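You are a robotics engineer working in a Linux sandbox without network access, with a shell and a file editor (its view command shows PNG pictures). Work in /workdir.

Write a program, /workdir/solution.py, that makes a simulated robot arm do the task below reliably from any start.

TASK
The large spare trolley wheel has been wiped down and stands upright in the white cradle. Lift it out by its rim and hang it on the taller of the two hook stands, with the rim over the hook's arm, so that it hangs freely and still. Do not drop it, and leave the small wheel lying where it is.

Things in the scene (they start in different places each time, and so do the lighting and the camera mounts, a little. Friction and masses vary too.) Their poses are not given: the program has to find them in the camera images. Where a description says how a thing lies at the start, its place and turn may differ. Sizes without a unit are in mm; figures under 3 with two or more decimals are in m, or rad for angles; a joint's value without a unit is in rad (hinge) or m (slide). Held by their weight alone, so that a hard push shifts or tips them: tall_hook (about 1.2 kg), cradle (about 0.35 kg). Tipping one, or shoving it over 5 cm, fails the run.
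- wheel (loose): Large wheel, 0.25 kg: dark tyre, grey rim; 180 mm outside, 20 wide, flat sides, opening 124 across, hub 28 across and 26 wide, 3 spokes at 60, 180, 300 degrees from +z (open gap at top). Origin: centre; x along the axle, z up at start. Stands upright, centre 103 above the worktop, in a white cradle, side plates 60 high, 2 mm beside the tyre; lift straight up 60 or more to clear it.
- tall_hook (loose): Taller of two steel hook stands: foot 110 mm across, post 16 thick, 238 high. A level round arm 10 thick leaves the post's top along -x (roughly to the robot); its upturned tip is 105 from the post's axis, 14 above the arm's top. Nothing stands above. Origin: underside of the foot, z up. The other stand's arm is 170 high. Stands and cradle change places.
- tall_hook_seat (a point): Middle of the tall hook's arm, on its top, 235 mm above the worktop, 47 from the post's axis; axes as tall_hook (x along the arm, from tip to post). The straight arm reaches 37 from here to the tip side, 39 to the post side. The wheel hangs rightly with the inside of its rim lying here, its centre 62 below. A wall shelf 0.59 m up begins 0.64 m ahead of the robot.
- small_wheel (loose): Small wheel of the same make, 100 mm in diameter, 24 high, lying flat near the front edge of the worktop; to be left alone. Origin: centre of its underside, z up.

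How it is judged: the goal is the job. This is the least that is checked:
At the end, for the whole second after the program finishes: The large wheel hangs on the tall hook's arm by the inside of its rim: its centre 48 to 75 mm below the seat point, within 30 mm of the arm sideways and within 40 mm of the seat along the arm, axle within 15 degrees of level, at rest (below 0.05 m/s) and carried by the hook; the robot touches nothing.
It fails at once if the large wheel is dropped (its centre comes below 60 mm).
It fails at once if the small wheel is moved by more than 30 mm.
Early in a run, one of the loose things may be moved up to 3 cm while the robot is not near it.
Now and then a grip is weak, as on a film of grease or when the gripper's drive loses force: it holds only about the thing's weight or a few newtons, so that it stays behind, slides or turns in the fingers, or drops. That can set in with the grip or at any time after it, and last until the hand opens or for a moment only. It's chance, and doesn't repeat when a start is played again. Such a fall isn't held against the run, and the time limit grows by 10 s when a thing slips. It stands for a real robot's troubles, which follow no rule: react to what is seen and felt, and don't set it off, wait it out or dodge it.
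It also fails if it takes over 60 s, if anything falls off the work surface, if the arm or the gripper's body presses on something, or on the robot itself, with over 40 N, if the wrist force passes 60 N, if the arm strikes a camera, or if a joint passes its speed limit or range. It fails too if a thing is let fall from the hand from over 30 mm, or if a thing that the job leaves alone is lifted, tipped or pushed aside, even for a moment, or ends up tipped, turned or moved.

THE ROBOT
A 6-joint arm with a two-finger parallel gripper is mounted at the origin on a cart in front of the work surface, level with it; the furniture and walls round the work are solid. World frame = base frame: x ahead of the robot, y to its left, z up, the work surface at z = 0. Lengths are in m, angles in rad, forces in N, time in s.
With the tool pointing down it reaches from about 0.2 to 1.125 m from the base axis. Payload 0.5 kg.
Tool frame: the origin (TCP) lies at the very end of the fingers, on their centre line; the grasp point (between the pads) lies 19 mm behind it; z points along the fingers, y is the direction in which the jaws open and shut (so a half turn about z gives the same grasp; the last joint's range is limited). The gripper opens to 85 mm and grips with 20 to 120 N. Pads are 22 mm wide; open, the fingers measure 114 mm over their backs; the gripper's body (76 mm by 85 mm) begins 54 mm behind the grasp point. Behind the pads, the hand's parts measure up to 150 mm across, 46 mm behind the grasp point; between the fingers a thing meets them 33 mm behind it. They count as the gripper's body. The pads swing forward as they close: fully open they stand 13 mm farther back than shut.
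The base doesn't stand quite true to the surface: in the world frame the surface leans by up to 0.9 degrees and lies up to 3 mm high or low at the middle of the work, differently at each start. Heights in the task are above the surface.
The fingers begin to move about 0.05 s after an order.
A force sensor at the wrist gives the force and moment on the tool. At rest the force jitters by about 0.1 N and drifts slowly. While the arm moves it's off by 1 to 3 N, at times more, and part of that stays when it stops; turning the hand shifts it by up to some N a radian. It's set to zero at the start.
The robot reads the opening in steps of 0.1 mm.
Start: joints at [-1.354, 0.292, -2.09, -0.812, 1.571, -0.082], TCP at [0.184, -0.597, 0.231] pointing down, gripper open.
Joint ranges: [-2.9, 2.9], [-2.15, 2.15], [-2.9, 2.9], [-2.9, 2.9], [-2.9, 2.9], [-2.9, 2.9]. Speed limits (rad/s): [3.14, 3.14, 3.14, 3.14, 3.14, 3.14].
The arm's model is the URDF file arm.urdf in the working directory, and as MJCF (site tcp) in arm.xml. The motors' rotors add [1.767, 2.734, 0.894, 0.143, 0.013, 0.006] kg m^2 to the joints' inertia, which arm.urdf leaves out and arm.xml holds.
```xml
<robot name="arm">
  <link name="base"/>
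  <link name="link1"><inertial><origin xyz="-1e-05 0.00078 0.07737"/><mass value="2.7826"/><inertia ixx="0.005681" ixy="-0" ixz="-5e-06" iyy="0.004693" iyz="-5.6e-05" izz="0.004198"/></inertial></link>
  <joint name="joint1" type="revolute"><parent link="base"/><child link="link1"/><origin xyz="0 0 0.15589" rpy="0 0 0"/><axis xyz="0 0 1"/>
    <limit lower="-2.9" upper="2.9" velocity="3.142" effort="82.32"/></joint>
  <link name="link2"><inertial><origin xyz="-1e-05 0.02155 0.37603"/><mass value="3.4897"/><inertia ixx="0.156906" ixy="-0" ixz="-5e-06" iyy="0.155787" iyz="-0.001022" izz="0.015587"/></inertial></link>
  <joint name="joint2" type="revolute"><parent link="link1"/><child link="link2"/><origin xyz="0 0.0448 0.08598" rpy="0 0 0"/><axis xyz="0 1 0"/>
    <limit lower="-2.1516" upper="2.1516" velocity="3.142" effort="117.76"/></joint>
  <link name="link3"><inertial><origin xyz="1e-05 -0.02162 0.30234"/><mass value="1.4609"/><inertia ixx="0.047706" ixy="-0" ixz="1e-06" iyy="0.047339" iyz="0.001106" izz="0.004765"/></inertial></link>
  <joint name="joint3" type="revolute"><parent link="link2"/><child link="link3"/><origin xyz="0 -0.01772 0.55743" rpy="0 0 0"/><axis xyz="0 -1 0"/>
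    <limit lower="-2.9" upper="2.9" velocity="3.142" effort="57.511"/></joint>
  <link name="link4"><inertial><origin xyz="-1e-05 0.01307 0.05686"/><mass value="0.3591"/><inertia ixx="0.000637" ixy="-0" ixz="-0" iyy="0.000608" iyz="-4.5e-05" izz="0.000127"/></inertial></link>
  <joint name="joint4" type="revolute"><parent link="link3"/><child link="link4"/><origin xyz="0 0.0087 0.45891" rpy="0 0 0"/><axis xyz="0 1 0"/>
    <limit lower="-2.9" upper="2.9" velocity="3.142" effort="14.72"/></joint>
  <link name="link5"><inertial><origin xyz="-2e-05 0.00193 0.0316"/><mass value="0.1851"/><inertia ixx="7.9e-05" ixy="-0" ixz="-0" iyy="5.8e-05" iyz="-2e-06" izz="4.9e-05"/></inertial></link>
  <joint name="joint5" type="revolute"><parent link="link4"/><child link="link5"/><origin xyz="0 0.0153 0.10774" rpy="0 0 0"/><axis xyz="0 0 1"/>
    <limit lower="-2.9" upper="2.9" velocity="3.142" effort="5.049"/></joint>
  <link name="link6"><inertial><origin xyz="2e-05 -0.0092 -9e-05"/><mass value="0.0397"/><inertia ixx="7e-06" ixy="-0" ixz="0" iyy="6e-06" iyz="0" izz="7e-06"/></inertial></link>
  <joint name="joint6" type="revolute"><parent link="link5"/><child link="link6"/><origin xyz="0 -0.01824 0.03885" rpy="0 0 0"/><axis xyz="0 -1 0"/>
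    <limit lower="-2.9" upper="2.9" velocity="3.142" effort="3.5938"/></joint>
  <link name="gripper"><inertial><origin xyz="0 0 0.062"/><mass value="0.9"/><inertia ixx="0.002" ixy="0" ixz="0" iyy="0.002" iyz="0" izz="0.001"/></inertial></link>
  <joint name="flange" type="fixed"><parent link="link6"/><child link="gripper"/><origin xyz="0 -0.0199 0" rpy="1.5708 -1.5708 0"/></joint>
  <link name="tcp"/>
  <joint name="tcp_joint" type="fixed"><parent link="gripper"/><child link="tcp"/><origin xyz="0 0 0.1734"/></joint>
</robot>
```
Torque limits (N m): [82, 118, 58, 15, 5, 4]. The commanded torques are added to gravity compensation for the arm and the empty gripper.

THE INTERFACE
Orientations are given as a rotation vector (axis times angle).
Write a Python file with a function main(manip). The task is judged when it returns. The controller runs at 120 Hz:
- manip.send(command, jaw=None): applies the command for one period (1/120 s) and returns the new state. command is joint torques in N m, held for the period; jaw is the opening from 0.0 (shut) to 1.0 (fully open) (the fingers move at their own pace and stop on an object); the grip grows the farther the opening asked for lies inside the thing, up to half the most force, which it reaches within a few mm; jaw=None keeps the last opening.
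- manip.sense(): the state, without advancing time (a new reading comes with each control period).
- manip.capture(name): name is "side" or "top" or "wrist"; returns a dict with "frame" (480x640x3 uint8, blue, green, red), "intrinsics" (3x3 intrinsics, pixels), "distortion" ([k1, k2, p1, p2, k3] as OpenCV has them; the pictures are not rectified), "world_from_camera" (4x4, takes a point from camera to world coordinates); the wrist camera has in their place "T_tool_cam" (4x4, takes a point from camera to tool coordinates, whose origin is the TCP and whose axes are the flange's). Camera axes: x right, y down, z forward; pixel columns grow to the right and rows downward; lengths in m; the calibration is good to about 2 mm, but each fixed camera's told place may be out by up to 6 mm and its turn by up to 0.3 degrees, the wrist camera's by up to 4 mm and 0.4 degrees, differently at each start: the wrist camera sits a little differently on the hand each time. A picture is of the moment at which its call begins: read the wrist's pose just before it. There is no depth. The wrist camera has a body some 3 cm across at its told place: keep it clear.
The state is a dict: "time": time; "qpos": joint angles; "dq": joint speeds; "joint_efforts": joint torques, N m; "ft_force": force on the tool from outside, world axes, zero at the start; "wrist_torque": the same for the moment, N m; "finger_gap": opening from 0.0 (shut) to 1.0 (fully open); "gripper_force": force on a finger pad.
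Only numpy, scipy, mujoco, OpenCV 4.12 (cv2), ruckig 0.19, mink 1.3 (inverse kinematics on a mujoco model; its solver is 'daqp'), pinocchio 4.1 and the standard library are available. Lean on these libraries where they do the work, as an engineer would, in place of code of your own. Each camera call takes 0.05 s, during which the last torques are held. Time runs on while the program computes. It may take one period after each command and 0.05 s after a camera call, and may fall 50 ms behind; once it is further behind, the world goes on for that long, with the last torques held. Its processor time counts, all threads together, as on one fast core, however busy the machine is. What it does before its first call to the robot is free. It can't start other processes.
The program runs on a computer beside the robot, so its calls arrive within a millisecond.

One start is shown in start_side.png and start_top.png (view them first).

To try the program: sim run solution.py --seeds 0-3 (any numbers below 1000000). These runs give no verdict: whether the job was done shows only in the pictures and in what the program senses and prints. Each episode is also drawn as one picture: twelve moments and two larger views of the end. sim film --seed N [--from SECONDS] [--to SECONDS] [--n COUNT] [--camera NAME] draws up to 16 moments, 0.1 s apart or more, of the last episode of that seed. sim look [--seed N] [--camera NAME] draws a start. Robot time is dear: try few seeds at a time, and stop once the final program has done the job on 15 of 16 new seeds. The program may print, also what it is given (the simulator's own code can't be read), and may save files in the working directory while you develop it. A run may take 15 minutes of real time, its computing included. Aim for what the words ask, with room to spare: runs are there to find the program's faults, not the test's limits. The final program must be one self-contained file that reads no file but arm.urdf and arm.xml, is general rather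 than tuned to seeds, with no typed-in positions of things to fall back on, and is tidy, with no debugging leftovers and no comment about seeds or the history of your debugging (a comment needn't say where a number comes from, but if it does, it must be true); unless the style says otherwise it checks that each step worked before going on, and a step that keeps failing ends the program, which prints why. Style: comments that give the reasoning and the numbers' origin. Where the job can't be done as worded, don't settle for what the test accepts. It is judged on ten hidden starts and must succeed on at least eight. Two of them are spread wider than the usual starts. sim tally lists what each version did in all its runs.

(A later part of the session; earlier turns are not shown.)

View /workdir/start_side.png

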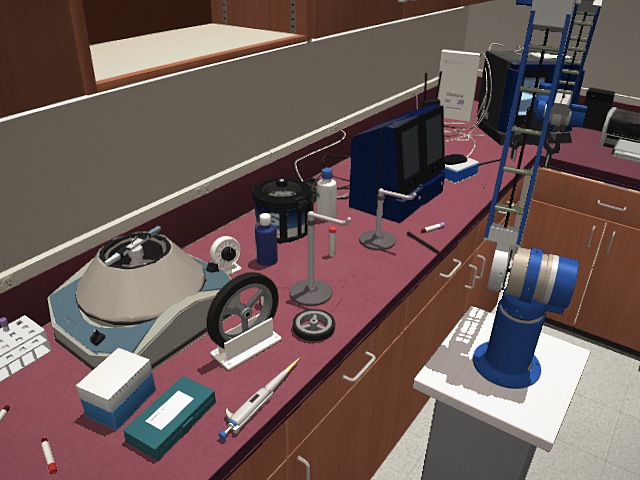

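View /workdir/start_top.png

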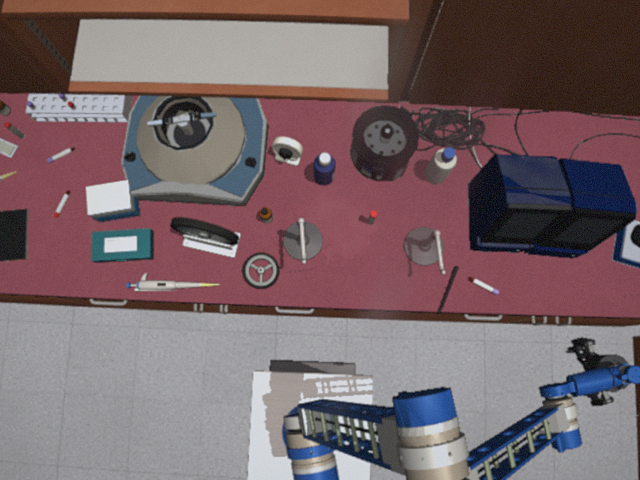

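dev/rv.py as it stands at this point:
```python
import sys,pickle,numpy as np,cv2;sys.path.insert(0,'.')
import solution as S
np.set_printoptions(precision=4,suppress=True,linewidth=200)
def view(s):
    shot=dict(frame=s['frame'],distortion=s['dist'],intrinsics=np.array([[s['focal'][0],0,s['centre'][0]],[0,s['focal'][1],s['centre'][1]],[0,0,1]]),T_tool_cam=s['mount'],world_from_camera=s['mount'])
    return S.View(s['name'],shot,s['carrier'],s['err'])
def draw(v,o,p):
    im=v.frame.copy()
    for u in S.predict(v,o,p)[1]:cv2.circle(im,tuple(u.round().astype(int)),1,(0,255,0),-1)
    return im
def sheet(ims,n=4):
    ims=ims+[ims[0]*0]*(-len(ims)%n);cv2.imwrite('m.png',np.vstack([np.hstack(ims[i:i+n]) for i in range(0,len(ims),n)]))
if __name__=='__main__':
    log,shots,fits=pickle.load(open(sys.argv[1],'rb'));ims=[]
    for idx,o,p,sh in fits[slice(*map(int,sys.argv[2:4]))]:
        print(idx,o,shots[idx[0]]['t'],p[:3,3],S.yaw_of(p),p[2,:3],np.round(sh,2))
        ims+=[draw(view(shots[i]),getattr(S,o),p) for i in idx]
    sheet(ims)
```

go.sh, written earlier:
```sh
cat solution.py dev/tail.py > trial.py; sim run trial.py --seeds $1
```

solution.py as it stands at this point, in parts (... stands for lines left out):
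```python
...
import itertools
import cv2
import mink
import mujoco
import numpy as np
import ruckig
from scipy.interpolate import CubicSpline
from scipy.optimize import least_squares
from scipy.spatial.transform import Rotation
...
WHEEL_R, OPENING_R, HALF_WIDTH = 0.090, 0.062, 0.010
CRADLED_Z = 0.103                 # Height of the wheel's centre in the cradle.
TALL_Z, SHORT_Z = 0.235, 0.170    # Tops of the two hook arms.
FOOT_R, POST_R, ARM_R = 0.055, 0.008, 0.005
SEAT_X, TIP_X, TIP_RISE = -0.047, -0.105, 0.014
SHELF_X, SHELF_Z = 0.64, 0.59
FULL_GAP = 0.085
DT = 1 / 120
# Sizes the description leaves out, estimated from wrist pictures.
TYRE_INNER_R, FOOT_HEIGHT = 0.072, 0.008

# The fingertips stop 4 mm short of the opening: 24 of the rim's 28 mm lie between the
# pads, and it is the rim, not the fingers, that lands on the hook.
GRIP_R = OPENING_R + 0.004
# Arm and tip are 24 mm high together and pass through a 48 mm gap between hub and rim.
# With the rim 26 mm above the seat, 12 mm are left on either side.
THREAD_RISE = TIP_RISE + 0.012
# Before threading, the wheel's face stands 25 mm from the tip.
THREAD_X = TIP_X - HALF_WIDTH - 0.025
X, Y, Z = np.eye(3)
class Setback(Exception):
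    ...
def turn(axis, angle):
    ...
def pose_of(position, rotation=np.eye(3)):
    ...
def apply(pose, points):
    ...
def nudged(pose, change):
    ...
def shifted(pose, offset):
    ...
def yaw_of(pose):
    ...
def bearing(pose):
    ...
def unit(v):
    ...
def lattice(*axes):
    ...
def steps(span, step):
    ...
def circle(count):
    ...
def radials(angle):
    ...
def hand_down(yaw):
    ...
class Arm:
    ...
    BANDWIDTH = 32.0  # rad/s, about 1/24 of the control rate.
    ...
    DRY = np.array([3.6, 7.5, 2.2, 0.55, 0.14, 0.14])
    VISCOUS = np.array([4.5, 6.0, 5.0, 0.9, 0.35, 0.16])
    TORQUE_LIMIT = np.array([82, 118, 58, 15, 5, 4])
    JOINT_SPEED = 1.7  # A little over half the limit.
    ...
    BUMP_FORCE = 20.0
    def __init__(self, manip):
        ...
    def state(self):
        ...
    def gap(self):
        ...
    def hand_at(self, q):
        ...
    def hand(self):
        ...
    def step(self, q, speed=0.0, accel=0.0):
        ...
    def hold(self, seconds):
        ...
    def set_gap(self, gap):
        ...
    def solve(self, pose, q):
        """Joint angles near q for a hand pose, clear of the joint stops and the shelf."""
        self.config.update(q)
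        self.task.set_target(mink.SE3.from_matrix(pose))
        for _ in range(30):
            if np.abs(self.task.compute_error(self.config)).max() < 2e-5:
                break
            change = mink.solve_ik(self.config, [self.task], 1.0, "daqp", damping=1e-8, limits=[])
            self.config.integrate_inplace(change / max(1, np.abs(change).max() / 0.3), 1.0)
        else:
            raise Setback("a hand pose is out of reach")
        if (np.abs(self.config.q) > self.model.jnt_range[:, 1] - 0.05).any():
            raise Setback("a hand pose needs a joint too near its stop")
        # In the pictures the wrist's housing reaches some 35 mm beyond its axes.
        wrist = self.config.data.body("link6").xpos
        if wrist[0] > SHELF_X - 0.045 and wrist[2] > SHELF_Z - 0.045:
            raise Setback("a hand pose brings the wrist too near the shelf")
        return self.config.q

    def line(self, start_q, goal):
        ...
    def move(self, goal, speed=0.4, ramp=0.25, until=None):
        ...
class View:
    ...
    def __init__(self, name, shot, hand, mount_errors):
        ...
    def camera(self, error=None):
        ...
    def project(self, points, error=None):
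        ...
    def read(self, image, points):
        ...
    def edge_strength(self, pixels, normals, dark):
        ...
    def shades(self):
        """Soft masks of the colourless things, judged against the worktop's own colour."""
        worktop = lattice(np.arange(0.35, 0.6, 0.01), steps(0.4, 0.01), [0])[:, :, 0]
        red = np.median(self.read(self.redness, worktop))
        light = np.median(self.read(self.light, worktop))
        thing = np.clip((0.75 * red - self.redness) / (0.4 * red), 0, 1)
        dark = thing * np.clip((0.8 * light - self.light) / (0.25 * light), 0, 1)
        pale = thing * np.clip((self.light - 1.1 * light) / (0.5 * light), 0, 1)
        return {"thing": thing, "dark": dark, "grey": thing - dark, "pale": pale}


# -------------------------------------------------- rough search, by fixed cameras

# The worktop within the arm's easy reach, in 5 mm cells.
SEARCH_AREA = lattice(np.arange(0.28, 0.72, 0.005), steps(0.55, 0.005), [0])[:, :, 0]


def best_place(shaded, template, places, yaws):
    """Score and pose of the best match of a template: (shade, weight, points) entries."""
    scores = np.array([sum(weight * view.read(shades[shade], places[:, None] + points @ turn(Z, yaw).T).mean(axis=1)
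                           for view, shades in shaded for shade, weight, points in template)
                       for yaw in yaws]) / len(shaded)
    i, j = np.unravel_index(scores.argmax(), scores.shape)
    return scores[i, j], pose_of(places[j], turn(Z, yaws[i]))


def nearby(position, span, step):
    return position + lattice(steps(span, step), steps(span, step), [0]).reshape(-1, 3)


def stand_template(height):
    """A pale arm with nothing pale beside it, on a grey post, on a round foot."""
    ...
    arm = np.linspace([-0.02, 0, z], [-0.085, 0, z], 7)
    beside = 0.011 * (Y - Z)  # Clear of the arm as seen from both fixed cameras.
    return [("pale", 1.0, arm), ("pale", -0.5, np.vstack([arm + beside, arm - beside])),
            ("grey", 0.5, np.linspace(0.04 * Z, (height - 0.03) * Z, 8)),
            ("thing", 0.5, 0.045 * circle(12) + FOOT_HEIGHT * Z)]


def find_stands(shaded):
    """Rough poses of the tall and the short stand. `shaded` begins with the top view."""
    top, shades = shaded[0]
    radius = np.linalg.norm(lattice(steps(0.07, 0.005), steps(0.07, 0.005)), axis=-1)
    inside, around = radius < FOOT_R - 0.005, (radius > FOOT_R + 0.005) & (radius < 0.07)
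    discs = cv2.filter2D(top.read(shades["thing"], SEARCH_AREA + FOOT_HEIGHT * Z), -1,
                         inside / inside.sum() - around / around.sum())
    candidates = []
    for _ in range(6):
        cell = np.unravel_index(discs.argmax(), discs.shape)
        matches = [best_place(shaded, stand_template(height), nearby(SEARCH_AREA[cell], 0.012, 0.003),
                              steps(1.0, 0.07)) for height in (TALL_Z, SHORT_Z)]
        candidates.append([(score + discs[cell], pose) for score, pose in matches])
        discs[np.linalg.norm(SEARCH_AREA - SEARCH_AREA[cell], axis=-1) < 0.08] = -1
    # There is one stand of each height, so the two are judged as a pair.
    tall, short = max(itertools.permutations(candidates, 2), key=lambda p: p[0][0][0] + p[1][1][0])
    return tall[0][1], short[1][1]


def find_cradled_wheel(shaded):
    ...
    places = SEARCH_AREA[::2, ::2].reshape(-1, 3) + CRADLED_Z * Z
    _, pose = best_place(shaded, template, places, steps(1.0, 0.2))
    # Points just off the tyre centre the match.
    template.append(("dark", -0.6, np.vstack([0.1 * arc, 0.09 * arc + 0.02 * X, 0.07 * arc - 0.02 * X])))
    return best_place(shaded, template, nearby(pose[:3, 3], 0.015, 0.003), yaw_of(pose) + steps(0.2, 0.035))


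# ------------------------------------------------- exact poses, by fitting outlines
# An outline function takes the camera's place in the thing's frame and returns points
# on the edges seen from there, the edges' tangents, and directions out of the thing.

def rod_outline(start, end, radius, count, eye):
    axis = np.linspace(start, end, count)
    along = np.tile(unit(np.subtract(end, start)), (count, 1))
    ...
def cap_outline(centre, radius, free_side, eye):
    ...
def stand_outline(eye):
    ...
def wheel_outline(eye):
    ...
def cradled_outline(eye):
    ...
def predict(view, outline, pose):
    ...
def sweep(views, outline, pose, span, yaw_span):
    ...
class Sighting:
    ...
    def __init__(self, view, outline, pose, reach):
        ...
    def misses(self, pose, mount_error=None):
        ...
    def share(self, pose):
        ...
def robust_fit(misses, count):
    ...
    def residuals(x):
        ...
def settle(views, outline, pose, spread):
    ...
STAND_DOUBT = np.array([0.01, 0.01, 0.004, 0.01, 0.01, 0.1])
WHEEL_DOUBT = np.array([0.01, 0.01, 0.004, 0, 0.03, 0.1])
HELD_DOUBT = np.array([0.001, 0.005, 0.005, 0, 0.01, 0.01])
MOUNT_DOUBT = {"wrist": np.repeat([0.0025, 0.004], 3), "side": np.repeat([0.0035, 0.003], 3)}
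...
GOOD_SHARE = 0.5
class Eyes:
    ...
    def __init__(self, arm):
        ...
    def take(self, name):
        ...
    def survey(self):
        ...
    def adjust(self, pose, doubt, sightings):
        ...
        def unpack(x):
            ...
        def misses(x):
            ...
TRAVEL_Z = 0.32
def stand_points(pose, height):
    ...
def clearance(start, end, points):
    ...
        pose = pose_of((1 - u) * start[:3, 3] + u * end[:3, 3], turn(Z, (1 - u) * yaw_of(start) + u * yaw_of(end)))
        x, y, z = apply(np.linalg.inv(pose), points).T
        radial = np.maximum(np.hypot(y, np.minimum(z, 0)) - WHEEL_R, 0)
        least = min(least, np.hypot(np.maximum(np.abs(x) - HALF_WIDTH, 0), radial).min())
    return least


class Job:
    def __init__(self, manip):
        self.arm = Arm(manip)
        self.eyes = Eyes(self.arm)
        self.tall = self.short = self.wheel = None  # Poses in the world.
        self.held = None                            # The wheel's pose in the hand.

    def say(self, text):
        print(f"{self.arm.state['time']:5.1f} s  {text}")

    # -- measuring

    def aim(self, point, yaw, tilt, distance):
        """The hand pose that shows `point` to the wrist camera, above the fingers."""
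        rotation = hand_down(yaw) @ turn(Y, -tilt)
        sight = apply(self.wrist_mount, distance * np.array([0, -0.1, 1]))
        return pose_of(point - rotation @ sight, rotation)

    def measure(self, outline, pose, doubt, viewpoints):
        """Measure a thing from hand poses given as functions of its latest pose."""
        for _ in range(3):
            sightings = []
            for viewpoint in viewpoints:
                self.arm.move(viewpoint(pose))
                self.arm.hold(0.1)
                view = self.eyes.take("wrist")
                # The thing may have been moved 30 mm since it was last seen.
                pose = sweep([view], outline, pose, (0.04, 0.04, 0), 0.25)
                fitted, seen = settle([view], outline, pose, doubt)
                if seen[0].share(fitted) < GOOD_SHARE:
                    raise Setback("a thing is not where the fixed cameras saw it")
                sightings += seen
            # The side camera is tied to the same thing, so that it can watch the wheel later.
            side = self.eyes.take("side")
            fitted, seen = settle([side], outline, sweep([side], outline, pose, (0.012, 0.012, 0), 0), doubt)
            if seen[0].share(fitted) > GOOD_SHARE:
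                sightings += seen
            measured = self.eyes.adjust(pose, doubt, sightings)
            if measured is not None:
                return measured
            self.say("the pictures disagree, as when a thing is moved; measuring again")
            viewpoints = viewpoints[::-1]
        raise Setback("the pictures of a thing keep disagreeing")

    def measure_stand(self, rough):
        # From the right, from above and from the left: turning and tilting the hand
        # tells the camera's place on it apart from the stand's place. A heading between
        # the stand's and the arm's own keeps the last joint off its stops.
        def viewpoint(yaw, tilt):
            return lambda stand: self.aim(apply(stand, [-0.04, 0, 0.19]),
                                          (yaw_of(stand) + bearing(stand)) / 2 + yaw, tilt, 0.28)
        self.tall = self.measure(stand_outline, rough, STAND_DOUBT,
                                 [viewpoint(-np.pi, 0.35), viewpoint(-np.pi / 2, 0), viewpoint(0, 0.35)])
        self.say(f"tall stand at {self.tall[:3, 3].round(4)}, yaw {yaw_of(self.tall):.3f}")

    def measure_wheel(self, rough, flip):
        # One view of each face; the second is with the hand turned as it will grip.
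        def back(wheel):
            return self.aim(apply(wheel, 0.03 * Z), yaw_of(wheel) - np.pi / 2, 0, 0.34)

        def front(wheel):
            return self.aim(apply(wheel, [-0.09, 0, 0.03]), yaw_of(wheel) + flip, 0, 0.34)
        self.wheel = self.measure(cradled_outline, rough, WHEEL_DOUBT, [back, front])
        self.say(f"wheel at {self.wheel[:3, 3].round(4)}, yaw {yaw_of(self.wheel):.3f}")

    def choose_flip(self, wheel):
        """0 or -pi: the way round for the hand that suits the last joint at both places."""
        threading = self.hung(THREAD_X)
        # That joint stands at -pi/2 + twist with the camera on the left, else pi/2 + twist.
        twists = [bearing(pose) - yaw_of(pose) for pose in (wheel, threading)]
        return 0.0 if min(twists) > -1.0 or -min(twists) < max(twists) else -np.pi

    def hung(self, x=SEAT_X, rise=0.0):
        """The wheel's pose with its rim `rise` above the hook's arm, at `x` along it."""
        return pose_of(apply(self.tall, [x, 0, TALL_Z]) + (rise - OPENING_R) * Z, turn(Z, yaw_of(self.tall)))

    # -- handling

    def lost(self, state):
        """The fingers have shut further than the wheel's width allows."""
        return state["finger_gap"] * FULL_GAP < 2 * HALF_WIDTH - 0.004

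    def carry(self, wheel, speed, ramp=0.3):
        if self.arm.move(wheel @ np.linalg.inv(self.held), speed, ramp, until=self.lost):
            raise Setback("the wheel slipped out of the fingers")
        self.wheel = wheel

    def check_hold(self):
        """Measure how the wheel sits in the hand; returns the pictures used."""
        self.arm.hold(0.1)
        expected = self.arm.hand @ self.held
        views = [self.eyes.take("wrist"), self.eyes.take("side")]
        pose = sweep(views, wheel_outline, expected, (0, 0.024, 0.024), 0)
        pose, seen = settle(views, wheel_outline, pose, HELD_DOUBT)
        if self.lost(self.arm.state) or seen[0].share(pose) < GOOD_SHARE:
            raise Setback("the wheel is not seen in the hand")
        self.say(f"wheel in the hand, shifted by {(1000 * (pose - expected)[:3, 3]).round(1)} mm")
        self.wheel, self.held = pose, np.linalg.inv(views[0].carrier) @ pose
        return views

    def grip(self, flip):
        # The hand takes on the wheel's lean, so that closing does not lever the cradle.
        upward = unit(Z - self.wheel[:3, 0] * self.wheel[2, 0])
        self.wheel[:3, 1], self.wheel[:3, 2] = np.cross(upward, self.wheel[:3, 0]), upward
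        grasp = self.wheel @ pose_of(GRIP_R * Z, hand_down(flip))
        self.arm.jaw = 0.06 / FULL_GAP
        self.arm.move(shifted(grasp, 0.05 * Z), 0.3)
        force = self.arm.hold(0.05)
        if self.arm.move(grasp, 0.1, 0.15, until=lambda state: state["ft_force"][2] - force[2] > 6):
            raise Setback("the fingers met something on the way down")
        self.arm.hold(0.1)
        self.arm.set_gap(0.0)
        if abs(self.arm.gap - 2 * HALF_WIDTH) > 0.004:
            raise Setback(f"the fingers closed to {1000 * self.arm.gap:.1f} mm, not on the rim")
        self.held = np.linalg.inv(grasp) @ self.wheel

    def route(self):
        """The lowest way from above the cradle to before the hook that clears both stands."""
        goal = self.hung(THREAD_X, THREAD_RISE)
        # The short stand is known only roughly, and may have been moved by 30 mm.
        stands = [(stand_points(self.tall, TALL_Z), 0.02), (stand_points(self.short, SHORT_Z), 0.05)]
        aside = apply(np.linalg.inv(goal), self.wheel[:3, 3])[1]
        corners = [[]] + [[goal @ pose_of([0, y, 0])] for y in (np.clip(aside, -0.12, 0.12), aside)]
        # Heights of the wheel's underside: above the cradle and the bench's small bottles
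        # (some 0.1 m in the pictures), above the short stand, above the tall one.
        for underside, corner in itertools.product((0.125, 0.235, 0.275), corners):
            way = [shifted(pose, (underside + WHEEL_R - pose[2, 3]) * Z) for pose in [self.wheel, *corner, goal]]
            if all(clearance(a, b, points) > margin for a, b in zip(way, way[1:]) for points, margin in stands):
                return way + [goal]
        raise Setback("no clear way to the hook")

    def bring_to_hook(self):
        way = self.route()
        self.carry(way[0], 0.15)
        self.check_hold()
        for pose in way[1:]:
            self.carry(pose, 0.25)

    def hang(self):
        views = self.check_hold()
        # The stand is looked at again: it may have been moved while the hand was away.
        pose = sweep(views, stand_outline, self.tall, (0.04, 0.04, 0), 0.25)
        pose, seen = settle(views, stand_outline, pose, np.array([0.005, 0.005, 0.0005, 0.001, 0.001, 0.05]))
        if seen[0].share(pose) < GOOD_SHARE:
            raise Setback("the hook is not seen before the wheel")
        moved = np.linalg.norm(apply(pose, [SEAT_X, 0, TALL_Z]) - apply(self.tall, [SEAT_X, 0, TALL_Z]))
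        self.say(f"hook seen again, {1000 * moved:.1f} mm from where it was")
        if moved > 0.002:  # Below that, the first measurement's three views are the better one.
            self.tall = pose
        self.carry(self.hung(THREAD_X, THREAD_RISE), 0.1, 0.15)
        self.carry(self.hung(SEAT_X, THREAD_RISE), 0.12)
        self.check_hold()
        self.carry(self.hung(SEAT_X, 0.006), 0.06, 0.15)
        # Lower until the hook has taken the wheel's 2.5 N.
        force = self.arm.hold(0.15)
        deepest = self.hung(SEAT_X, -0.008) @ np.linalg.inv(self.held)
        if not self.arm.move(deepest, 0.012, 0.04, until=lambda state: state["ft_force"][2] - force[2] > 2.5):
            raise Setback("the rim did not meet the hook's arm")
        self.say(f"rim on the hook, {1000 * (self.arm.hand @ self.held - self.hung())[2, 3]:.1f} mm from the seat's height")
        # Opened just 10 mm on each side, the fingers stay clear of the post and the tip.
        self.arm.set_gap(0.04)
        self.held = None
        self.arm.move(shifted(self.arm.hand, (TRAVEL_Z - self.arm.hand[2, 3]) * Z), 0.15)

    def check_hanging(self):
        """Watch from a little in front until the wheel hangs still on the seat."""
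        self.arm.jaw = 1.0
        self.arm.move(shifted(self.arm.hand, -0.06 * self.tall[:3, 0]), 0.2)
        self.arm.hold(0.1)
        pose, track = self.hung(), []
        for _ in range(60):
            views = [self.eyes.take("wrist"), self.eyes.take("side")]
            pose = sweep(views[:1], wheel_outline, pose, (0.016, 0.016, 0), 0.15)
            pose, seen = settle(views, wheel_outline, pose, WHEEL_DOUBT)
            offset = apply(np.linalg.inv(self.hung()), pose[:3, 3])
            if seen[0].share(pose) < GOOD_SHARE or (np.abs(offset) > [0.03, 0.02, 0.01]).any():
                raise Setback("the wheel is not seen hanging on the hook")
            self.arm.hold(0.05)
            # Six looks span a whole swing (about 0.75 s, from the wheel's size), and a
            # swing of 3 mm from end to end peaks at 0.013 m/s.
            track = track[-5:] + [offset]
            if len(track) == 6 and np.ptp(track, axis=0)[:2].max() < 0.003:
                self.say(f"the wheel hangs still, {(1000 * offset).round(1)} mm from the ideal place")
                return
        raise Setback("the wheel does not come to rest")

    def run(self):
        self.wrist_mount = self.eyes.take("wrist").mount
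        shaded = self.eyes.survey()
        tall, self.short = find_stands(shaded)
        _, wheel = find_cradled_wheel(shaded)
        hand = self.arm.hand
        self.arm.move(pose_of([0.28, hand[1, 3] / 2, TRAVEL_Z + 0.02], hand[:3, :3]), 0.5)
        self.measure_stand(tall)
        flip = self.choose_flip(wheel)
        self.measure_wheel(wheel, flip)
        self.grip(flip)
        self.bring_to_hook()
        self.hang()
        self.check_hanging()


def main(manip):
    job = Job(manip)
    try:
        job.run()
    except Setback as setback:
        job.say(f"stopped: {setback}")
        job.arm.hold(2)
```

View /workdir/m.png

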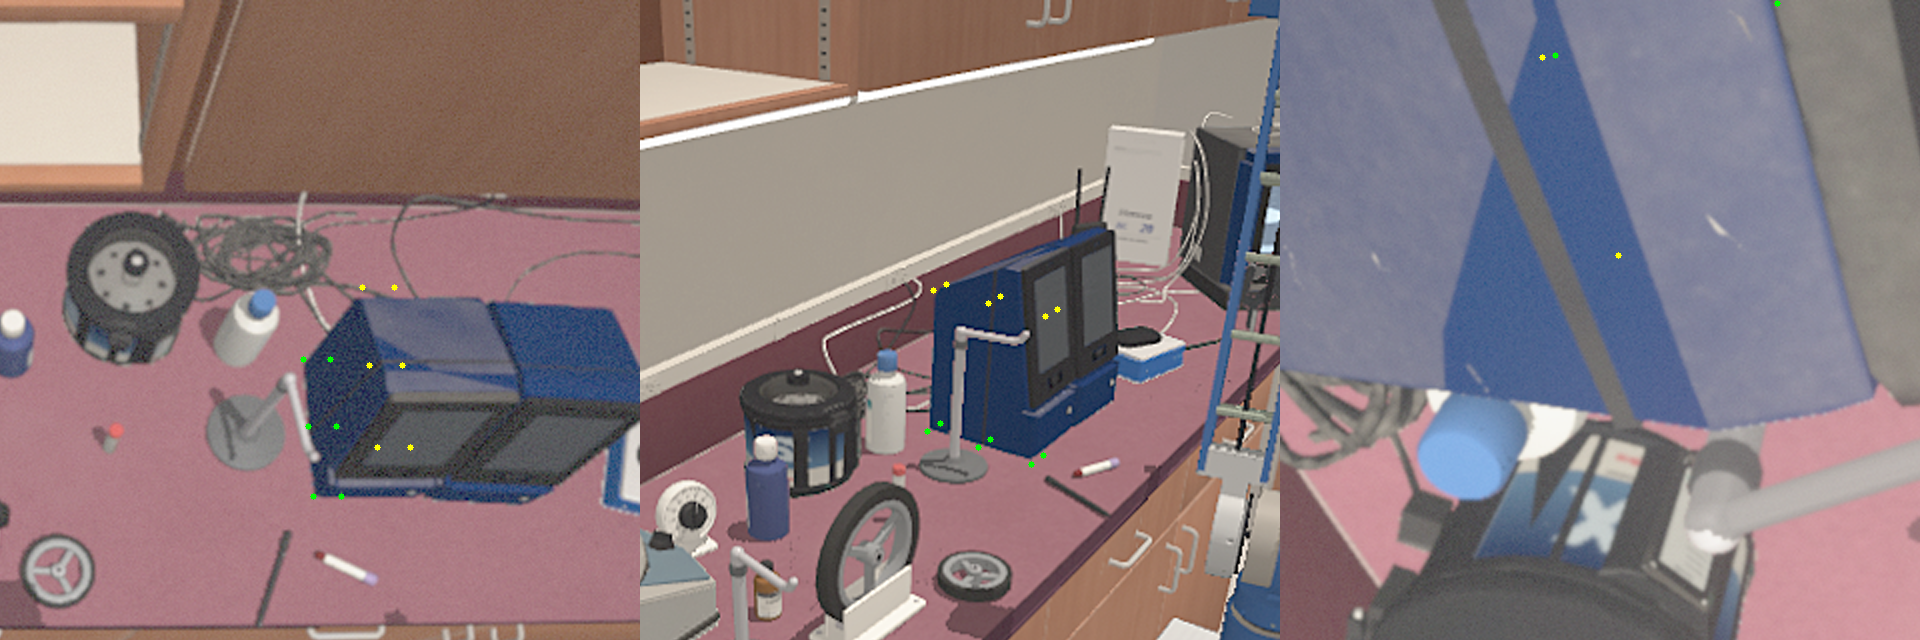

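```bash
cd /workdir; python - <<'E'
s=open('solution.py').read()
# rough search
a=s.index("def find_stands");b=s.index("# ------------------------------------------------- exact")
s=s[:a]+'''def peaks(scores, places, count):
    """Indices of the best places that lie at least 80 mm apart."""
    scores = scores.copy()
    for _ in range(count):
        best = scores.argmax()
        yield best
        scores[np.linalg.norm(places - places[best], axis=-1) < 0.08] = -np.inf


def outline_share(shaded, outline, pose, doubt):
    """How well the exact outline fits near a rough pose; each camera has its own error."""
    shares = []
    for view, _ in shaded:
        try:
            fitted, seen = settle([view], outline, sweep([view], outline, pose, (0.016, 0.016, 0), 0.1), doubt)
            shares.append(seen[0].share(fitted))
        except Setback:
            shares.append(0)
    return np.mean(shares)


def find_stands(shaded):
    """Rough poses of the tall and the short stand. `shaded` begins with the top view."""
    top, shades = shaded[0]
    radius = np.linalg.norm(lattice(steps(0.07, 0.005), steps(0.07, 0.005)), axis=-1)
    inside, around = radius < FOOT_R - 0.005, (radius > FOOT_R + 0.005) & (radius < 0.07)
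    discs = cv2.filter2D(top.read(shades["thing"], SEARCH_AREA + FOOT_HEIGHT * Z), -1,
                         inside / inside.sum() - around / around.sum()).ravel()
    places = SEARCH_AREA.reshape(-1, 3)
    as_tall, as_short = [], []
    for i in peaks(discs, places, 6):
        for height, matches in ((TALL_Z, as_tall), (SHORT_Z, as_short)):
            score, pose = best_place(shaded, stand_template(height), nearby(places[i], 0.012, 0.003), steps(1.0, 0.07))
            matches.append((score + discs[i], pose))
    # The two best places are the stands; the tall one is where its exact outline fits better.
    pair = np.argsort([max(tall[0], short[0]) for tall, short in zip(as_tall, as_short)])[-2:]
    short, tall = sorted(pair, key=lambda i: as_tall[i][0] - as_short[i][0]
                         + 3 * outline_share(shaded, stand_outline, as_tall[i][1], STAND_DOUBT))
    return as_tall[tall][1], as_short[short][1]


def find_cradled_wheel(shaded):
    """Rough pose of a thin, dark, upright arc above white plates."""
    arc = radials(steps(1.75, 0.35))
    plate = lattice([-0.017], steps(0.05, 0.033), [0.01 - CRADLED_Z, 0.05 - CRADLED_Z]).reshape(-1, 3)
    # Points just off the tyre count against dark things that are not thin.
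    template = [("dark", 1.0, 0.084 * arc), ("pale", 0.5, plate),
                ("dark", -0.6, np.vstack([0.105 * arc, 0.09 * arc + 0.025 * X, 0.07 * arc - 0.025 * X]))]
    places = SEARCH_AREA[::2, ::2].reshape(-1, 3) + CRADLED_Z * Z
    scores = template_scores(shaded, template, places, steps(1.0, 0.2)).max(axis=0)
    matches = [best_place(shaded, template, nearby(places[i], 0.012, 0.003), steps(1.1, 0.07))
               for i in peaks(scores, places, 3)]
    return max(matches, key=lambda m: m[0] + outline_share(shaded, cradled_outline, m[1], WHEEL_DOUBT))[1]


'''+s[b:]
a=s.index("def best_place");b=s.index("def nearby")
s=s[:a]+'''def template_scores(shaded, template, places, yaws):
    """How well a template of (shade, weight, points) entries fits, by yaw and place."""
    return np.array([sum(weight * view.read(shades[shade], places[:, None] + points @ turn(Z, yaw).T).mean(axis=1)
                         for view, shades in shaded for shade, weight, points in template)
                     for yaw in yaws]) / len(shaded)


def best_place(shaded, template, places, yaws):
    """Score and pose of the template's best fit."""
    scores = template_scores(shaded, template, places, yaws)
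    i, j = np.unravel_index(scores.argmax(), scores.shape)
    return scores[i, j], pose_of(places[j], turn(Z, yaws[i]))


'''+s[b:]
s=s.replace('''        dark = thing * np.clip((0.8 * light - self.light) / (0.25 * light), 0, 1)
''','''        blue, green, _ = cv2.split(self.frame.astype(np.float32))
        thing *= np.clip(2 - 8 * (blue - green) / (blue + green + 12), 0, 1)  # Not the blue apparatus.
        dark = thing * np.clip((0.8 * light - self.light) / (0.25 * light), 0, 1)
''')
open('solution.py','w').write(s)
E
cat > dev/t5.py <<'E'
import sys,glob,time;sys.path.insert(0,'dev')
from rv import *
os_=S.outline_share;bp=S.best_place;L=[];B=[]
def o(*a):r=os_(*a);L.append(r);return r
def b(*a):r=bp(*a);B.append(r[0]);return r
S.outline_share=o;S.best_place=b
for f in sorted(glob.glob('dev/r_*')):
    log,shots,fits=pickle.load(open(f,'rb'));L.clear();B.clear();t0=time.time()
    sh=[(v,v.shades()) for v in [view([s for s in shots if s['name']==n][0]) for n in('top','side')]]
    t,s=S.find_stands(sh);w=S.find_cradled_wheel(sh)
    ft=[p for i,o_,p,_ in fits if o_[0]=='s' and shots[i[0]]['name']=='wrist'];fw=[p for i,o_,p,_ in fits if o_[0]=='c' and shots[i[0]]['name']=='wrist']
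    print(f[6:-4],((t-ft[0])[:2,3]*1e3).round(),((w-fw[0])[:2,3]*1e3).round() if fw else None,'stand',np.round(L[:2],2),np.round(B[:12],2).reshape(-1,2).max(1),'wheel',np.round(B[12:],2),np.round(L[2:],2),round(time.time()-t0,1))
E
python dev/t5.py
```

```text
15435274 [-6.  6.] None stand [0.96 0.71] [1.63 1.46 0.84 1.13 0.98 0.7 ] wheel [1.14 0.7  0.57] [0.99 0.52 0.23] 1.3
15456615 [-1. 19.] [-7.  2.] stand [0.68 0.88] [1.43 1.94 1.18 0.99 0.92 0.82] wheel [1.09 0.75 0.56] [0.97 0.55 0.25] 1.2
15582980 [ -5. -16.] [4. 6.] stand [0.72 0.82] [1.43 1.67 0.96 1.13 1.16 0.83] wheel [1.35 0.83 0.71] [0.94 0.45 0.35] 1.2
15583129 [-21.  -2.] [-5. -4.] stand [0.92 0.7 ] [1.93 1.93 1.16 1.09 0.9  0.87] wheel [1.19 0.82 0.56] [0.97 0.48 0.51] 1.2
15587315 [-6.  6.] [-13.   4.] stand [0.96 0.71] [1.63 1.46 0.84 1.13 0.98 0.7 ] wheel [1.14 0.7  0.57] [0.99 0.52 0.23] 1.1
15594141 [ 4. -4.] [-10.   2.] stand [0.66 0.86] [1.91 1.72 1.2  0.7  0.91 0.93] wheel [1.23 0.59 0.56] [0.97 0.31 0.48] 1.2
15622035 [-13.  -2.] [6. 2.] stand [0.9  0.73] [1.9  1.79 1.1  1.02 1.03 0.94] wheel [1.09 0.83 0.7 ] [0.81 0.63 0.34] 1.3
15628685 [10. -8.] [-6.  4.] stand [0.9  0.77] [1.86 1.57 1.09 0.89 0.83 0.69] wheel [1.13 0.74 0.54] [0.81 0.51 0.29] 1.2
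15628951 [25. -1.] [-4.  1.] stand [0.66 0.89] [1.7  1.71 1.13 0.8  0.79 0.72] wheel [1.11 0.58 0.55] [0.9  0.35 0.41] 1.2
15629359 [-17.  -6.] [-13.   2.] stand [0.9 0.7] [1.46 1.47 1.11 0.93 0.88 0.88] wheel [1.11 0.72 0.61] [0.84 0.5  0.37] 1.3
15677600 [-15.  -3.] [ 63. 468.] stand [0.63 0.86] [1.26 1.39 0.94 1.19 0.91 0.91] wheel [0.86 0.61 0.59] [0.91 0.44 0.33] 1.2
15696084 [20. -9.] [2. 2.] stand [0.59 0.9 ] [1.48 1.95 1.1  0.84 0.84 0.85] wheel [1.16 0.73 0.56] [0.94 0.45 0.49] 1.1
15701899 [ 3. -2.] [1. 6.] stand [0.63 0.89] [1.51 1.94 1.07 1.17 1.05 1.01] wheel [1.22 0.77 0.58] [0.95 0.4  0.48] 1.2
15704185 [ 3. -2.] [-0.  3.] stand [0.7 0.9] [1.83 1.82 1.15 1.12 1.04 1.11] wheel [1.08 0.62 0.56] [0.9  0.5  0.42] 1.3
15707130 [-15.   4.] None stand [0.96 0.68] [1.6  1.89 1.   1.11 1.09 0.94] wheel [1.39 0.83 0.66] [0.97 0.46 0.23] 1.4
15708478 [14. 26.] [-6.  2.] stand [0.9 0.7] [1.9  1.68 1.15 0.97 0.92 1.01] wheel [1.1  0.77 0.55] [0.86 0.49 0.28] 1.7
15744302 [16. 10.] [-5. -7.] stand [0.67 0.88] [1.38 1.74 0.91 1.09 0.85 0.84] wheel [1.04 0.57 0.57] [0.93 0.5  0.47] 1.2
15755527 [-11.   2.] [-12.  15.] stand [0.68 0.92] [1.89 1.91 1.12 1.14 0.89 0.72] wheel [1.   0.75 0.64] [0.86 0.52 0.38] 1.2
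```

```bash
cd /workdir; python - <<'E'
s=open('solution.py').read()
a=s.index("class Job:")
s=s[:a]+'''class Job:
    def __init__(self, manip):
        self.arm = Arm(manip)
        self.eyes = Eyes(self.arm)
        self.wrist_mount = self.eyes.take("wrist").mount
        # Poses in the world: the stands, the wheel where it was last known, and in its cradle.
        self.tall = self.short = self.wheel = self.cradled = None
        self.held = None  # The wheel's pose in the hand, while it is there.
        self.flip = 0.0   # Which way round the hand grips.

    def say(self, text):
        print(f"{self.arm.state['time']:5.1f} s  {text}")

    def hung(self, x=SEAT_X, rise=0.0):
        """The wheel's pose with its rim `rise` above the hook's arm, at `x` along it."""
        return pose_of(apply(self.tall, [x, 0, TALL_Z]) + (rise - OPENING_R) * Z, turn(Z, yaw_of(self.tall)))

    # -- measuring

    def aim(self, point, yaw, tilt, distance):
        """The hand pose that shows `point` to the wrist camera, above the fingers."""
        rotation = hand_down(yaw) @ turn(Y, -tilt)
        sight = apply(self.wrist_mount, distance * np.array([0, -0.1, 1]))
        pose = pose_of(point - rotation @ sight, rotation)
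        # For a thing far back the hand stays short, out from under the shelf.
        wrist_x = apply(pose, -WRIST_LENGTH * Z)[0]
        return shifted(pose, min(SHELF_X - WRIST_R - 0.005 - wrist_x, 0) * X)

    def measure(self, name, outline, pose, doubt, viewpoints):
        """Measure a thing from hand poses given as functions of its latest pose."""
        for _ in range(3):
            sightings = []
            for viewpoint in viewpoints:
                self.arm.move(viewpoint(pose))
                self.arm.hold(0.1)
                view = self.eyes.take("wrist")
                # The search covers a rough pose's error and a move of 30 mm since.
                found = sweep([view], outline, pose, (0.048, 0.048, 0), 0.25)
                fitted, seen = settle([view], outline, found, doubt)
                if seen[0].share(fitted) > GOOD_SHARE:  # Else something stands in the way.
                    pose, sightings = found, sightings + seen
            if len(sightings) < 2:
                raise Setback(f"the wrist camera does not find the {name}")
            # The side camera is tied to the same thing, so that it can watch the wheel later.
            side = self.eyes.take("side")
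            fitted, seen = settle([side], outline, sweep([side], outline, pose, (0.012, 0.012, 0), 0), doubt)
            if seen[0].share(fitted) > GOOD_SHARE:
                sightings += seen
            measured = self.eyes.adjust(pose, doubt, sightings)
            if measured is not None:
                self.say(f"{name} at {measured[:3, 3].round(4)}, yaw {yaw_of(measured):.3f}")
                return measured
            self.say(f"the pictures of the {name} disagree, as when it is moved; measuring again")
            viewpoints = viewpoints[::-1]
        raise Setback(f"the pictures of the {name} keep disagreeing")

    def measure_stand(self, rough):
        # From the right, from above and from the left: turning and tilting the hand
        # tells the camera's place on it apart from the stand's place. A heading between
        # the stand's and the arm's own keeps the last joint off its stops.
        def viewpoint(yaw, tilt):
            return lambda stand: self.aim(apply(stand, [-0.04, 0, 0.19]),
                                          (yaw_of(stand) + bearing(stand)) / 2 + yaw, tilt, 0.28)
        self.tall = self.measure("tall stand", stand_outline, rough, STAND_DOUBT,
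                                 [viewpoint(-np.pi, 0.35), viewpoint(-np.pi / 2, 0), viewpoint(0, 0.35)])

    def measure_wheel(self):
        # The last joint stands at twist - pi/2 with the camera on the left and at
        # twist + pi/2 with it on the right. The left is taken if the range allows,
        # because the camera then has a free view of the hook past the wheel.
        twists = [bearing(pose) - yaw_of(pose) for pose in (self.wheel, self.hung(THREAD_X))]
        self.flip = 0.0 if min(twists) > -1.1 or -min(twists) < max(twists) else -np.pi

        # One view of each face; the second is with the hand turned as it will grip.
        def back(wheel):
            return self.aim(apply(wheel, 0.03 * Z), yaw_of(wheel) - np.pi / 2, 0, 0.34)

        def front(wheel):
            return self.aim(apply(wheel, [-0.08, 0, 0.03]), yaw_of(wheel) + self.flip, 0, 0.34)
        self.wheel = self.cradled = self.measure("wheel", cradled_outline, self.wheel, WHEEL_DOUBT, [back, front])

    def check_hold(self):
        """Measure how the wheel sits in the hand; returns the pictures used."""
        self.arm.hold(0.1)
        expected = self.arm.hand @ self.held
        # The wrist camera sees the wheel edge-on; the side camera adds its height.
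        views = [self.eyes.take("wrist"), self.eyes.take("side")]
        pose = sweep(views, wheel_outline, expected, (0, 0.024, 0.024), 0)
        pose, seen = settle(views, wheel_outline, pose, HELD_DOUBT)
        if self.lost(self.arm.state) or max(s.share(pose) for s in seen) < GOOD_SHARE:
            raise Setback("the wheel is not seen in the hand")
        shift = np.linalg.norm((pose - expected)[:3, 3])
        if shift > 0.004:
            self.say(f"the wheel has shifted {1000 * shift:.0f} mm in the fingers; allowing for it")
        self.wheel, self.held = pose, np.linalg.inv(views[0].carrier) @ pose
        return views

    def check_stand(self, views):
        """Look at the stand again: it may have been moved while the hand was away."""
        pose = sweep(views, stand_outline, self.tall, (0.04, 0.04, 0), 0.25)
        pose, seen = settle(views, stand_outline, pose, np.array([0.005, 0.005, 0.0005, 0.001, 0.001, 0.05]))
        if max(s.share(pose) for s in seen) < GOOD_SHARE:
            raise Setback("the hook is not seen before the wheel")
        moved = np.linalg.norm(apply(pose - self.tall, [SEAT_X, 0, TALL_Z]))
        if moved > 0.002:  # Below that, the first measurement with its three views is the better.
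            self.say(f"the hook is {1000 * moved:.0f} mm from where it was")
            self.tall = pose

    def hangs_on_hook(self):
        """Watch from a little in front of the hook; True once the wheel hangs there still."""
        seat = self.hung()
        self.arm.move(shifted(seat @ pose_of(-0.06 * X, hand_down(self.flip)), (TRAVEL_Z - seat[2, 3]) * Z), 0.2)
        self.arm.hold(0.1)
        track, unseen, give_up = [], 0, self.arm.state["time"] + 15
        while self.arm.state["time"] < give_up:
            views = [self.eyes.take("wrist"), self.eyes.take("side")]
            pose = sweep(views[:1], wheel_outline, seat, (0.036, 0.036, 0), 0.3)
            pose, seen = settle(views, wheel_outline, pose, WHEEL_DOUBT)
            offset = apply(np.linalg.inv(seat), pose[:3, 3])
            self.arm.hold(0.05)
            if seen[0].share(pose) < GOOD_SHARE or (np.abs(offset) > [0.035, 0.025, 0.01]).any():
                track, unseen = [], unseen + 1
                if unseen == 8:  # A swinging wheel would have come by in this time.
                    return False
                continue
            # Six looks span a whole swing (about 0.75 s, from the wheel's size), and a
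            # swing of 3 mm from end to end peaks at 0.013 m/s.
            track, unseen = track[-5:] + [offset], 0
            if len(track) == 6 and np.ptp(track, axis=0)[:2].max() < 0.003:
                self.say(f"the wheel hangs still, {(1000 * offset).round(1)} mm from the ideal place")
                return True
        raise Setback("the wheel hangs on the hook but does not come to rest")

    # -- handling

    @staticmethod
    def lost(state):
        """The fingers have shut further than the wheel's width allows."""
        return state["finger_gap"] * FULL_GAP < 2 * HALF_WIDTH - 0.004

    @staticmethod
    def weak(state):
        """The pads have lost a third of their 60 N."""
        return state["gripper_force"] < 40

    def carry(self, wheel, speed, ramp=0.3, until=None):
        """Move the held wheel straight to a pose. Returns True if `until(state)` stopped it.

        The ramps keep accelerations under a tenth of gravity: the grip has little more
        than the wheel's weight to bear.
        """
        stopped = self.arm.move(wheel @ np.linalg.inv(self.held), speed, ramp,
                                lambda state: self.lost(state) or (until is not None and until(state)))
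        self.wheel = self.arm.hand @ self.held
        if self.lost(self.arm.state):
            raise Setback("the wheel slipped out of the fingers")
        return stopped

    def release(self):
        """Open and rise. At 10 mm each side the fingers stay clear of the hook's post and tip."""
        self.arm.set_gap(0.04)
        self.held = None
        self.arm.move(shifted(self.arm.hand, max(TRAVEL_Z - self.arm.hand[2, 3], 0) * Z), 0.15)
        self.arm.jaw = 1.0

    def grip(self):
        # The hand takes on the wheel's lean, so that closing does not lever the cradle.
        axle = self.wheel[:3, 0]
        upward = unit(Z - axle * axle[2])
        self.wheel = self.cradled = pose_of(self.wheel[:3, 3], np.c_[axle, np.cross(upward, axle), upward])
        grasp = self.wheel @ pose_of(GRIP_R * Z, hand_down(self.flip))
        self.arm.jaw = 0.06 / FULL_GAP
        self.arm.move(shifted(grasp, 0.05 * Z), 0.3)
        force = self.arm.hold(0.05)
        if self.arm.move(grasp, 0.1, 0.15, until=lambda state: state["ft_force"][2] - force[2] > 6):
            raise Setback("the fingers met something on the way down")
        self.arm.hold(0.1)
        self.arm.set_gap(0.0)
        if abs(self.arm.gap - 2 * HALF_WIDTH) > 0.004:
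            raise Setback(f"the fingers closed to {1000 * self.arm.gap:.1f} mm, not on the rim")
        self.held = np.linalg.inv(grasp) @ self.wheel

    def lift(self, pose, may_regrip):
        """Lift straight out. A grip that weakens or slides here is better taken anew."""
        depth = self.held[2, 3]
        if self.carry(pose, 0.15, until=self.weak if may_regrip else None):
            trouble = "the grip went weak"
        else:
            self.check_hold()
            if not may_regrip or self.held[2, 3] - depth < 0.008:
                return
            trouble = "the wheel slid in the fingers"
        force = self.arm.hold(0.1)
        self.carry(shifted(self.cradled, -0.002 * Z), 0.06, 0.15, lambda state: state["ft_force"][2] - force[2] > 4)
        # The plates' tops would stop the wheel 47 mm high; a slide accounts for 24 at most.
        if self.wheel[2, 3] - self.cradled[2, 3] > 0.03:
            self.say(f"{trouble}, but the wheel will not go back into the cradle; going on")
            return self.lift(pose, False)
        self.release()
        raise Setback(f"{trouble}, so the wheel was set back into the cradle")

    def route(self):
        """The lowest way from above the cradle to before the hook that clears both stands."""
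        goal = self.hung(THREAD_X, THREAD_RISE)
        # The short stand is known only roughly, and may have been moved by 30 mm.
        stands = [(stand_points(self.tall, TALL_Z), 0.02), (stand_points(self.short, SHORT_Z), 0.05)]
        aside = apply(np.linalg.inv(goal), self.wheel[:3, 3])[1]
        corners = [[]] + [[goal @ pose_of([0, y, 0])] for y in (np.clip(aside, -0.12, 0.12), aside)]
        # Heights of the wheel's underside: above the cradle and the bench's small bottles
        # (some 0.1 m in the pictures), above the short stand, above the tall one.
        for underside, corner in itertools.product((0.125, 0.24, 0.275), corners):
            way = [shifted(pose, (underside + WHEEL_R - pose[2, 3]) * Z) for pose in [self.wheel, *corner, goal]]
            if all(clearance(a, b, points) > margin for a, b in zip(way, way[1:]) for points, margin in stands):
                return way + [goal]
        raise Setback("there is no clear way to the hook")

    def hang(self):
        """From before the hook: thread the wheel on, seat it and let go."""
        self.check_stand(self.check_hold())
        self.carry(self.hung(THREAD_X, THREAD_RISE), 0.1, 0.15)
        force = self.arm.hold(0.1)
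        # Moving this slowly, the force reading wanders by about 1 N.
        if self.carry(self.hung(SEAT_X, THREAD_RISE), 0.08,
                      until=lambda state: np.linalg.norm(state["ft_force"] - force) > 3):
            raise Setback("the wheel met something while being threaded on")
        self.check_hold()
        self.carry(self.hung(SEAT_X, 0.006), 0.06, 0.15)
        # Lower until the hook has taken most of the wheel's 2.5 N: a weak grip gives no more.
        force = self.arm.hold(0.15)
        if not self.carry(self.hung(SEAT_X, -0.008), 0.012, 0.04, lambda state: state["ft_force"][2] - force[2] > 2):
            raise Setback("the rim did not meet the hook's arm")
        self.say(f"the rim is on the hook, {1000 * (self.wheel - self.hung())[2, 3]:.1f} mm from the seat's height")
        self.release()

    # -- the whole

    def advance(self, may_regrip):
        """Take the job on from wherever it stands to its end, or raise a Setback."""
        if self.held is not None and self.lost(self.arm.state):
            self.release()
        if self.held is None:
            self.fetch(may_regrip)
        ...


def main(manip):
    Job(manip).run()
'''
a=s.index("    # -- the whole")
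s=s[:a]+'''    # -- the whole

    def survey(self):
        """Find the things with the fixed cameras, while the arm is out of their way."""
        shaded = self.eyes.survey()
        tall, self.short = find_stands(shaded)
        self.wheel = find_cradled_wheel(shaded)
        self.arm.move(self.gateway, 0.5)
        self.measure_stand(tall)

    def near_hook(self):
        """Whether the wheel was last known to be in line with the hook's arm."""
        x, y, _ = apply(np.linalg.inv(self.tall), self.wheel[:3, 3])
        return THREAD_X - 0.05 < x < 0 and abs(y) < 0.05

    def attempt(self, may_regrip):
        """Take the job on from wherever it stands to its end, or raise a Setback."""
        if self.wheel is None or self.tall is None:
            self.survey()
        if self.held is None and not self.near_hook():
            self.measure_wheel()
            way = self.route()
            self.grip()
            self.lift(way[0], may_regrip)
            for pose in way[1:]:
                self.carry(pose, 0.25)
        if self.held is not None:
            self.hang()
        if not self.hangs_on_hook():
            self.wheel = None
            raise Setback("the wheel is not on the hook")

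    def regroup(self):
        """After a setback, get to where `attempt` can begin again."""
        ...


def main(manip):
    job = Job(manip)
    hand = job.arm.hand
    job.gateway = pose_of([0.28, hand[1, 3] / 2, TRAVEL_Z + 0.02], hand[:3, :3])
    for i in range(3):
        try:
            return job.attempt(i < 2)
        except Setback as setback:
            job.say(f"setback: {setback}")
            if "set back" not in str(setback):
                job.arm.hold(2)
                return
'''
s=s.replace('''wrist[0] > SHELF_X - 0.045 and wrist[2] > SHELF_Z - 0.045''','''wrist[0] > SHELF_X - WRIST_R and wrist[2] > SHELF_Z - WRIST_R''')
s=s.replace('''        # In the pictures the wrist's housing reaches some 35 mm beyond its axes.
''','')
s=s.replace('''TYRE_INNER_R, FOOT_HEIGHT = 0.072, 0.008
''','''TYRE_INNER_R, FOOT_HEIGHT = 0.072, 0.008
# From the fingertips to the last joint (arm.urdf), and room for the housing round it.
WRIST_LENGTH, WRIST_R = 0.193, 0.05
''')
open('solution.py','w').write(s)
E
sh dev/go.sh 9,13,14 2>&1| grep -v "drawn\|printed"
```

```text
seed 9: ran (24.44 s, 0.87 s of it while the program computed)
  peaks (forces smoothed over 0.04 s; joint_speed as a share of its limit): {'wrist_N': 4.45, 'joint_speed': 0.56}
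      6.9 s  tall stand at [ 0.5144  0.3599 -0.0046], yaw 0.139
      9.9 s  wheel at [ 0.5861 -0.002   0.0976], yaw 0.147
     20.2 s  the rim is on the hook, -0.2 mm from the seat's height
     23.1 s  the wheel hangs still, [-0.9 -0.3 -0.6] mm from the ideal place
    dev/r_16048221.pkl s0.66 s0.60 s0.90 s0.81 c1.00 c0.82 c0.42 c0.45 c0.28 c0.38 s0.92 s0.87 s0.90 s0.79 c0.89 c0.87
    pad 12.0:61
seed 13: ran (23.77 s, 0.83 s of it while the program computed)
  peaks (forces smoothed over 0.04 s; joint_speed as a share of its limit): {'wrist_N': 4.11, 'joint_speed': 0.56}
      6.6 s  tall stand at [ 0.4994  0.2265 -0.0003], yaw -0.116
      9.4 s  wheel at [0.574  0.0018 0.0988], yaw 0.325
     19.5 s  the rim is on the hook, -0.7 mm from the seat's height
     22.5 s  the wheel hangs still, [-0.9  0.2 -0.7] mm from the ideal place
    dev/r_16046326.pkl s0.81 s0.98 s0.77 s0.63 c0.96 c0.75 c0.45 c0.52 c0.18 c0.38 s0.89 s0.85 s0.87 s0.99 c0.92 c0.93
    pad 11.5:61
seed 14: ran (21.4 s, 1.39 s of it while the program computed)
  peaks (forces smoothed over 0.04 s; joint_speed as a share of its limit): {'wrist_N': 21.39, 'joint_speed': 0.56}
      6.5 s  tall stand at [ 0.6118 -0.34    0.0026], yaw 0.176
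      9.9 s  wheel at [0.4572 0.0849 0.0997], yaw -0.052
     18.1 s  setback: the wheel met something while being threaded on
    dev/r_16036505.pkl s0.92 s0.99 s0.73 s0.63 c0.93 c1.00 c0.38 c0.54 c0.29 c0.17 s0.41 s0.80 s0.96 s0.99 c0.86 c0.95
    pad 12.0:61
3 run
```

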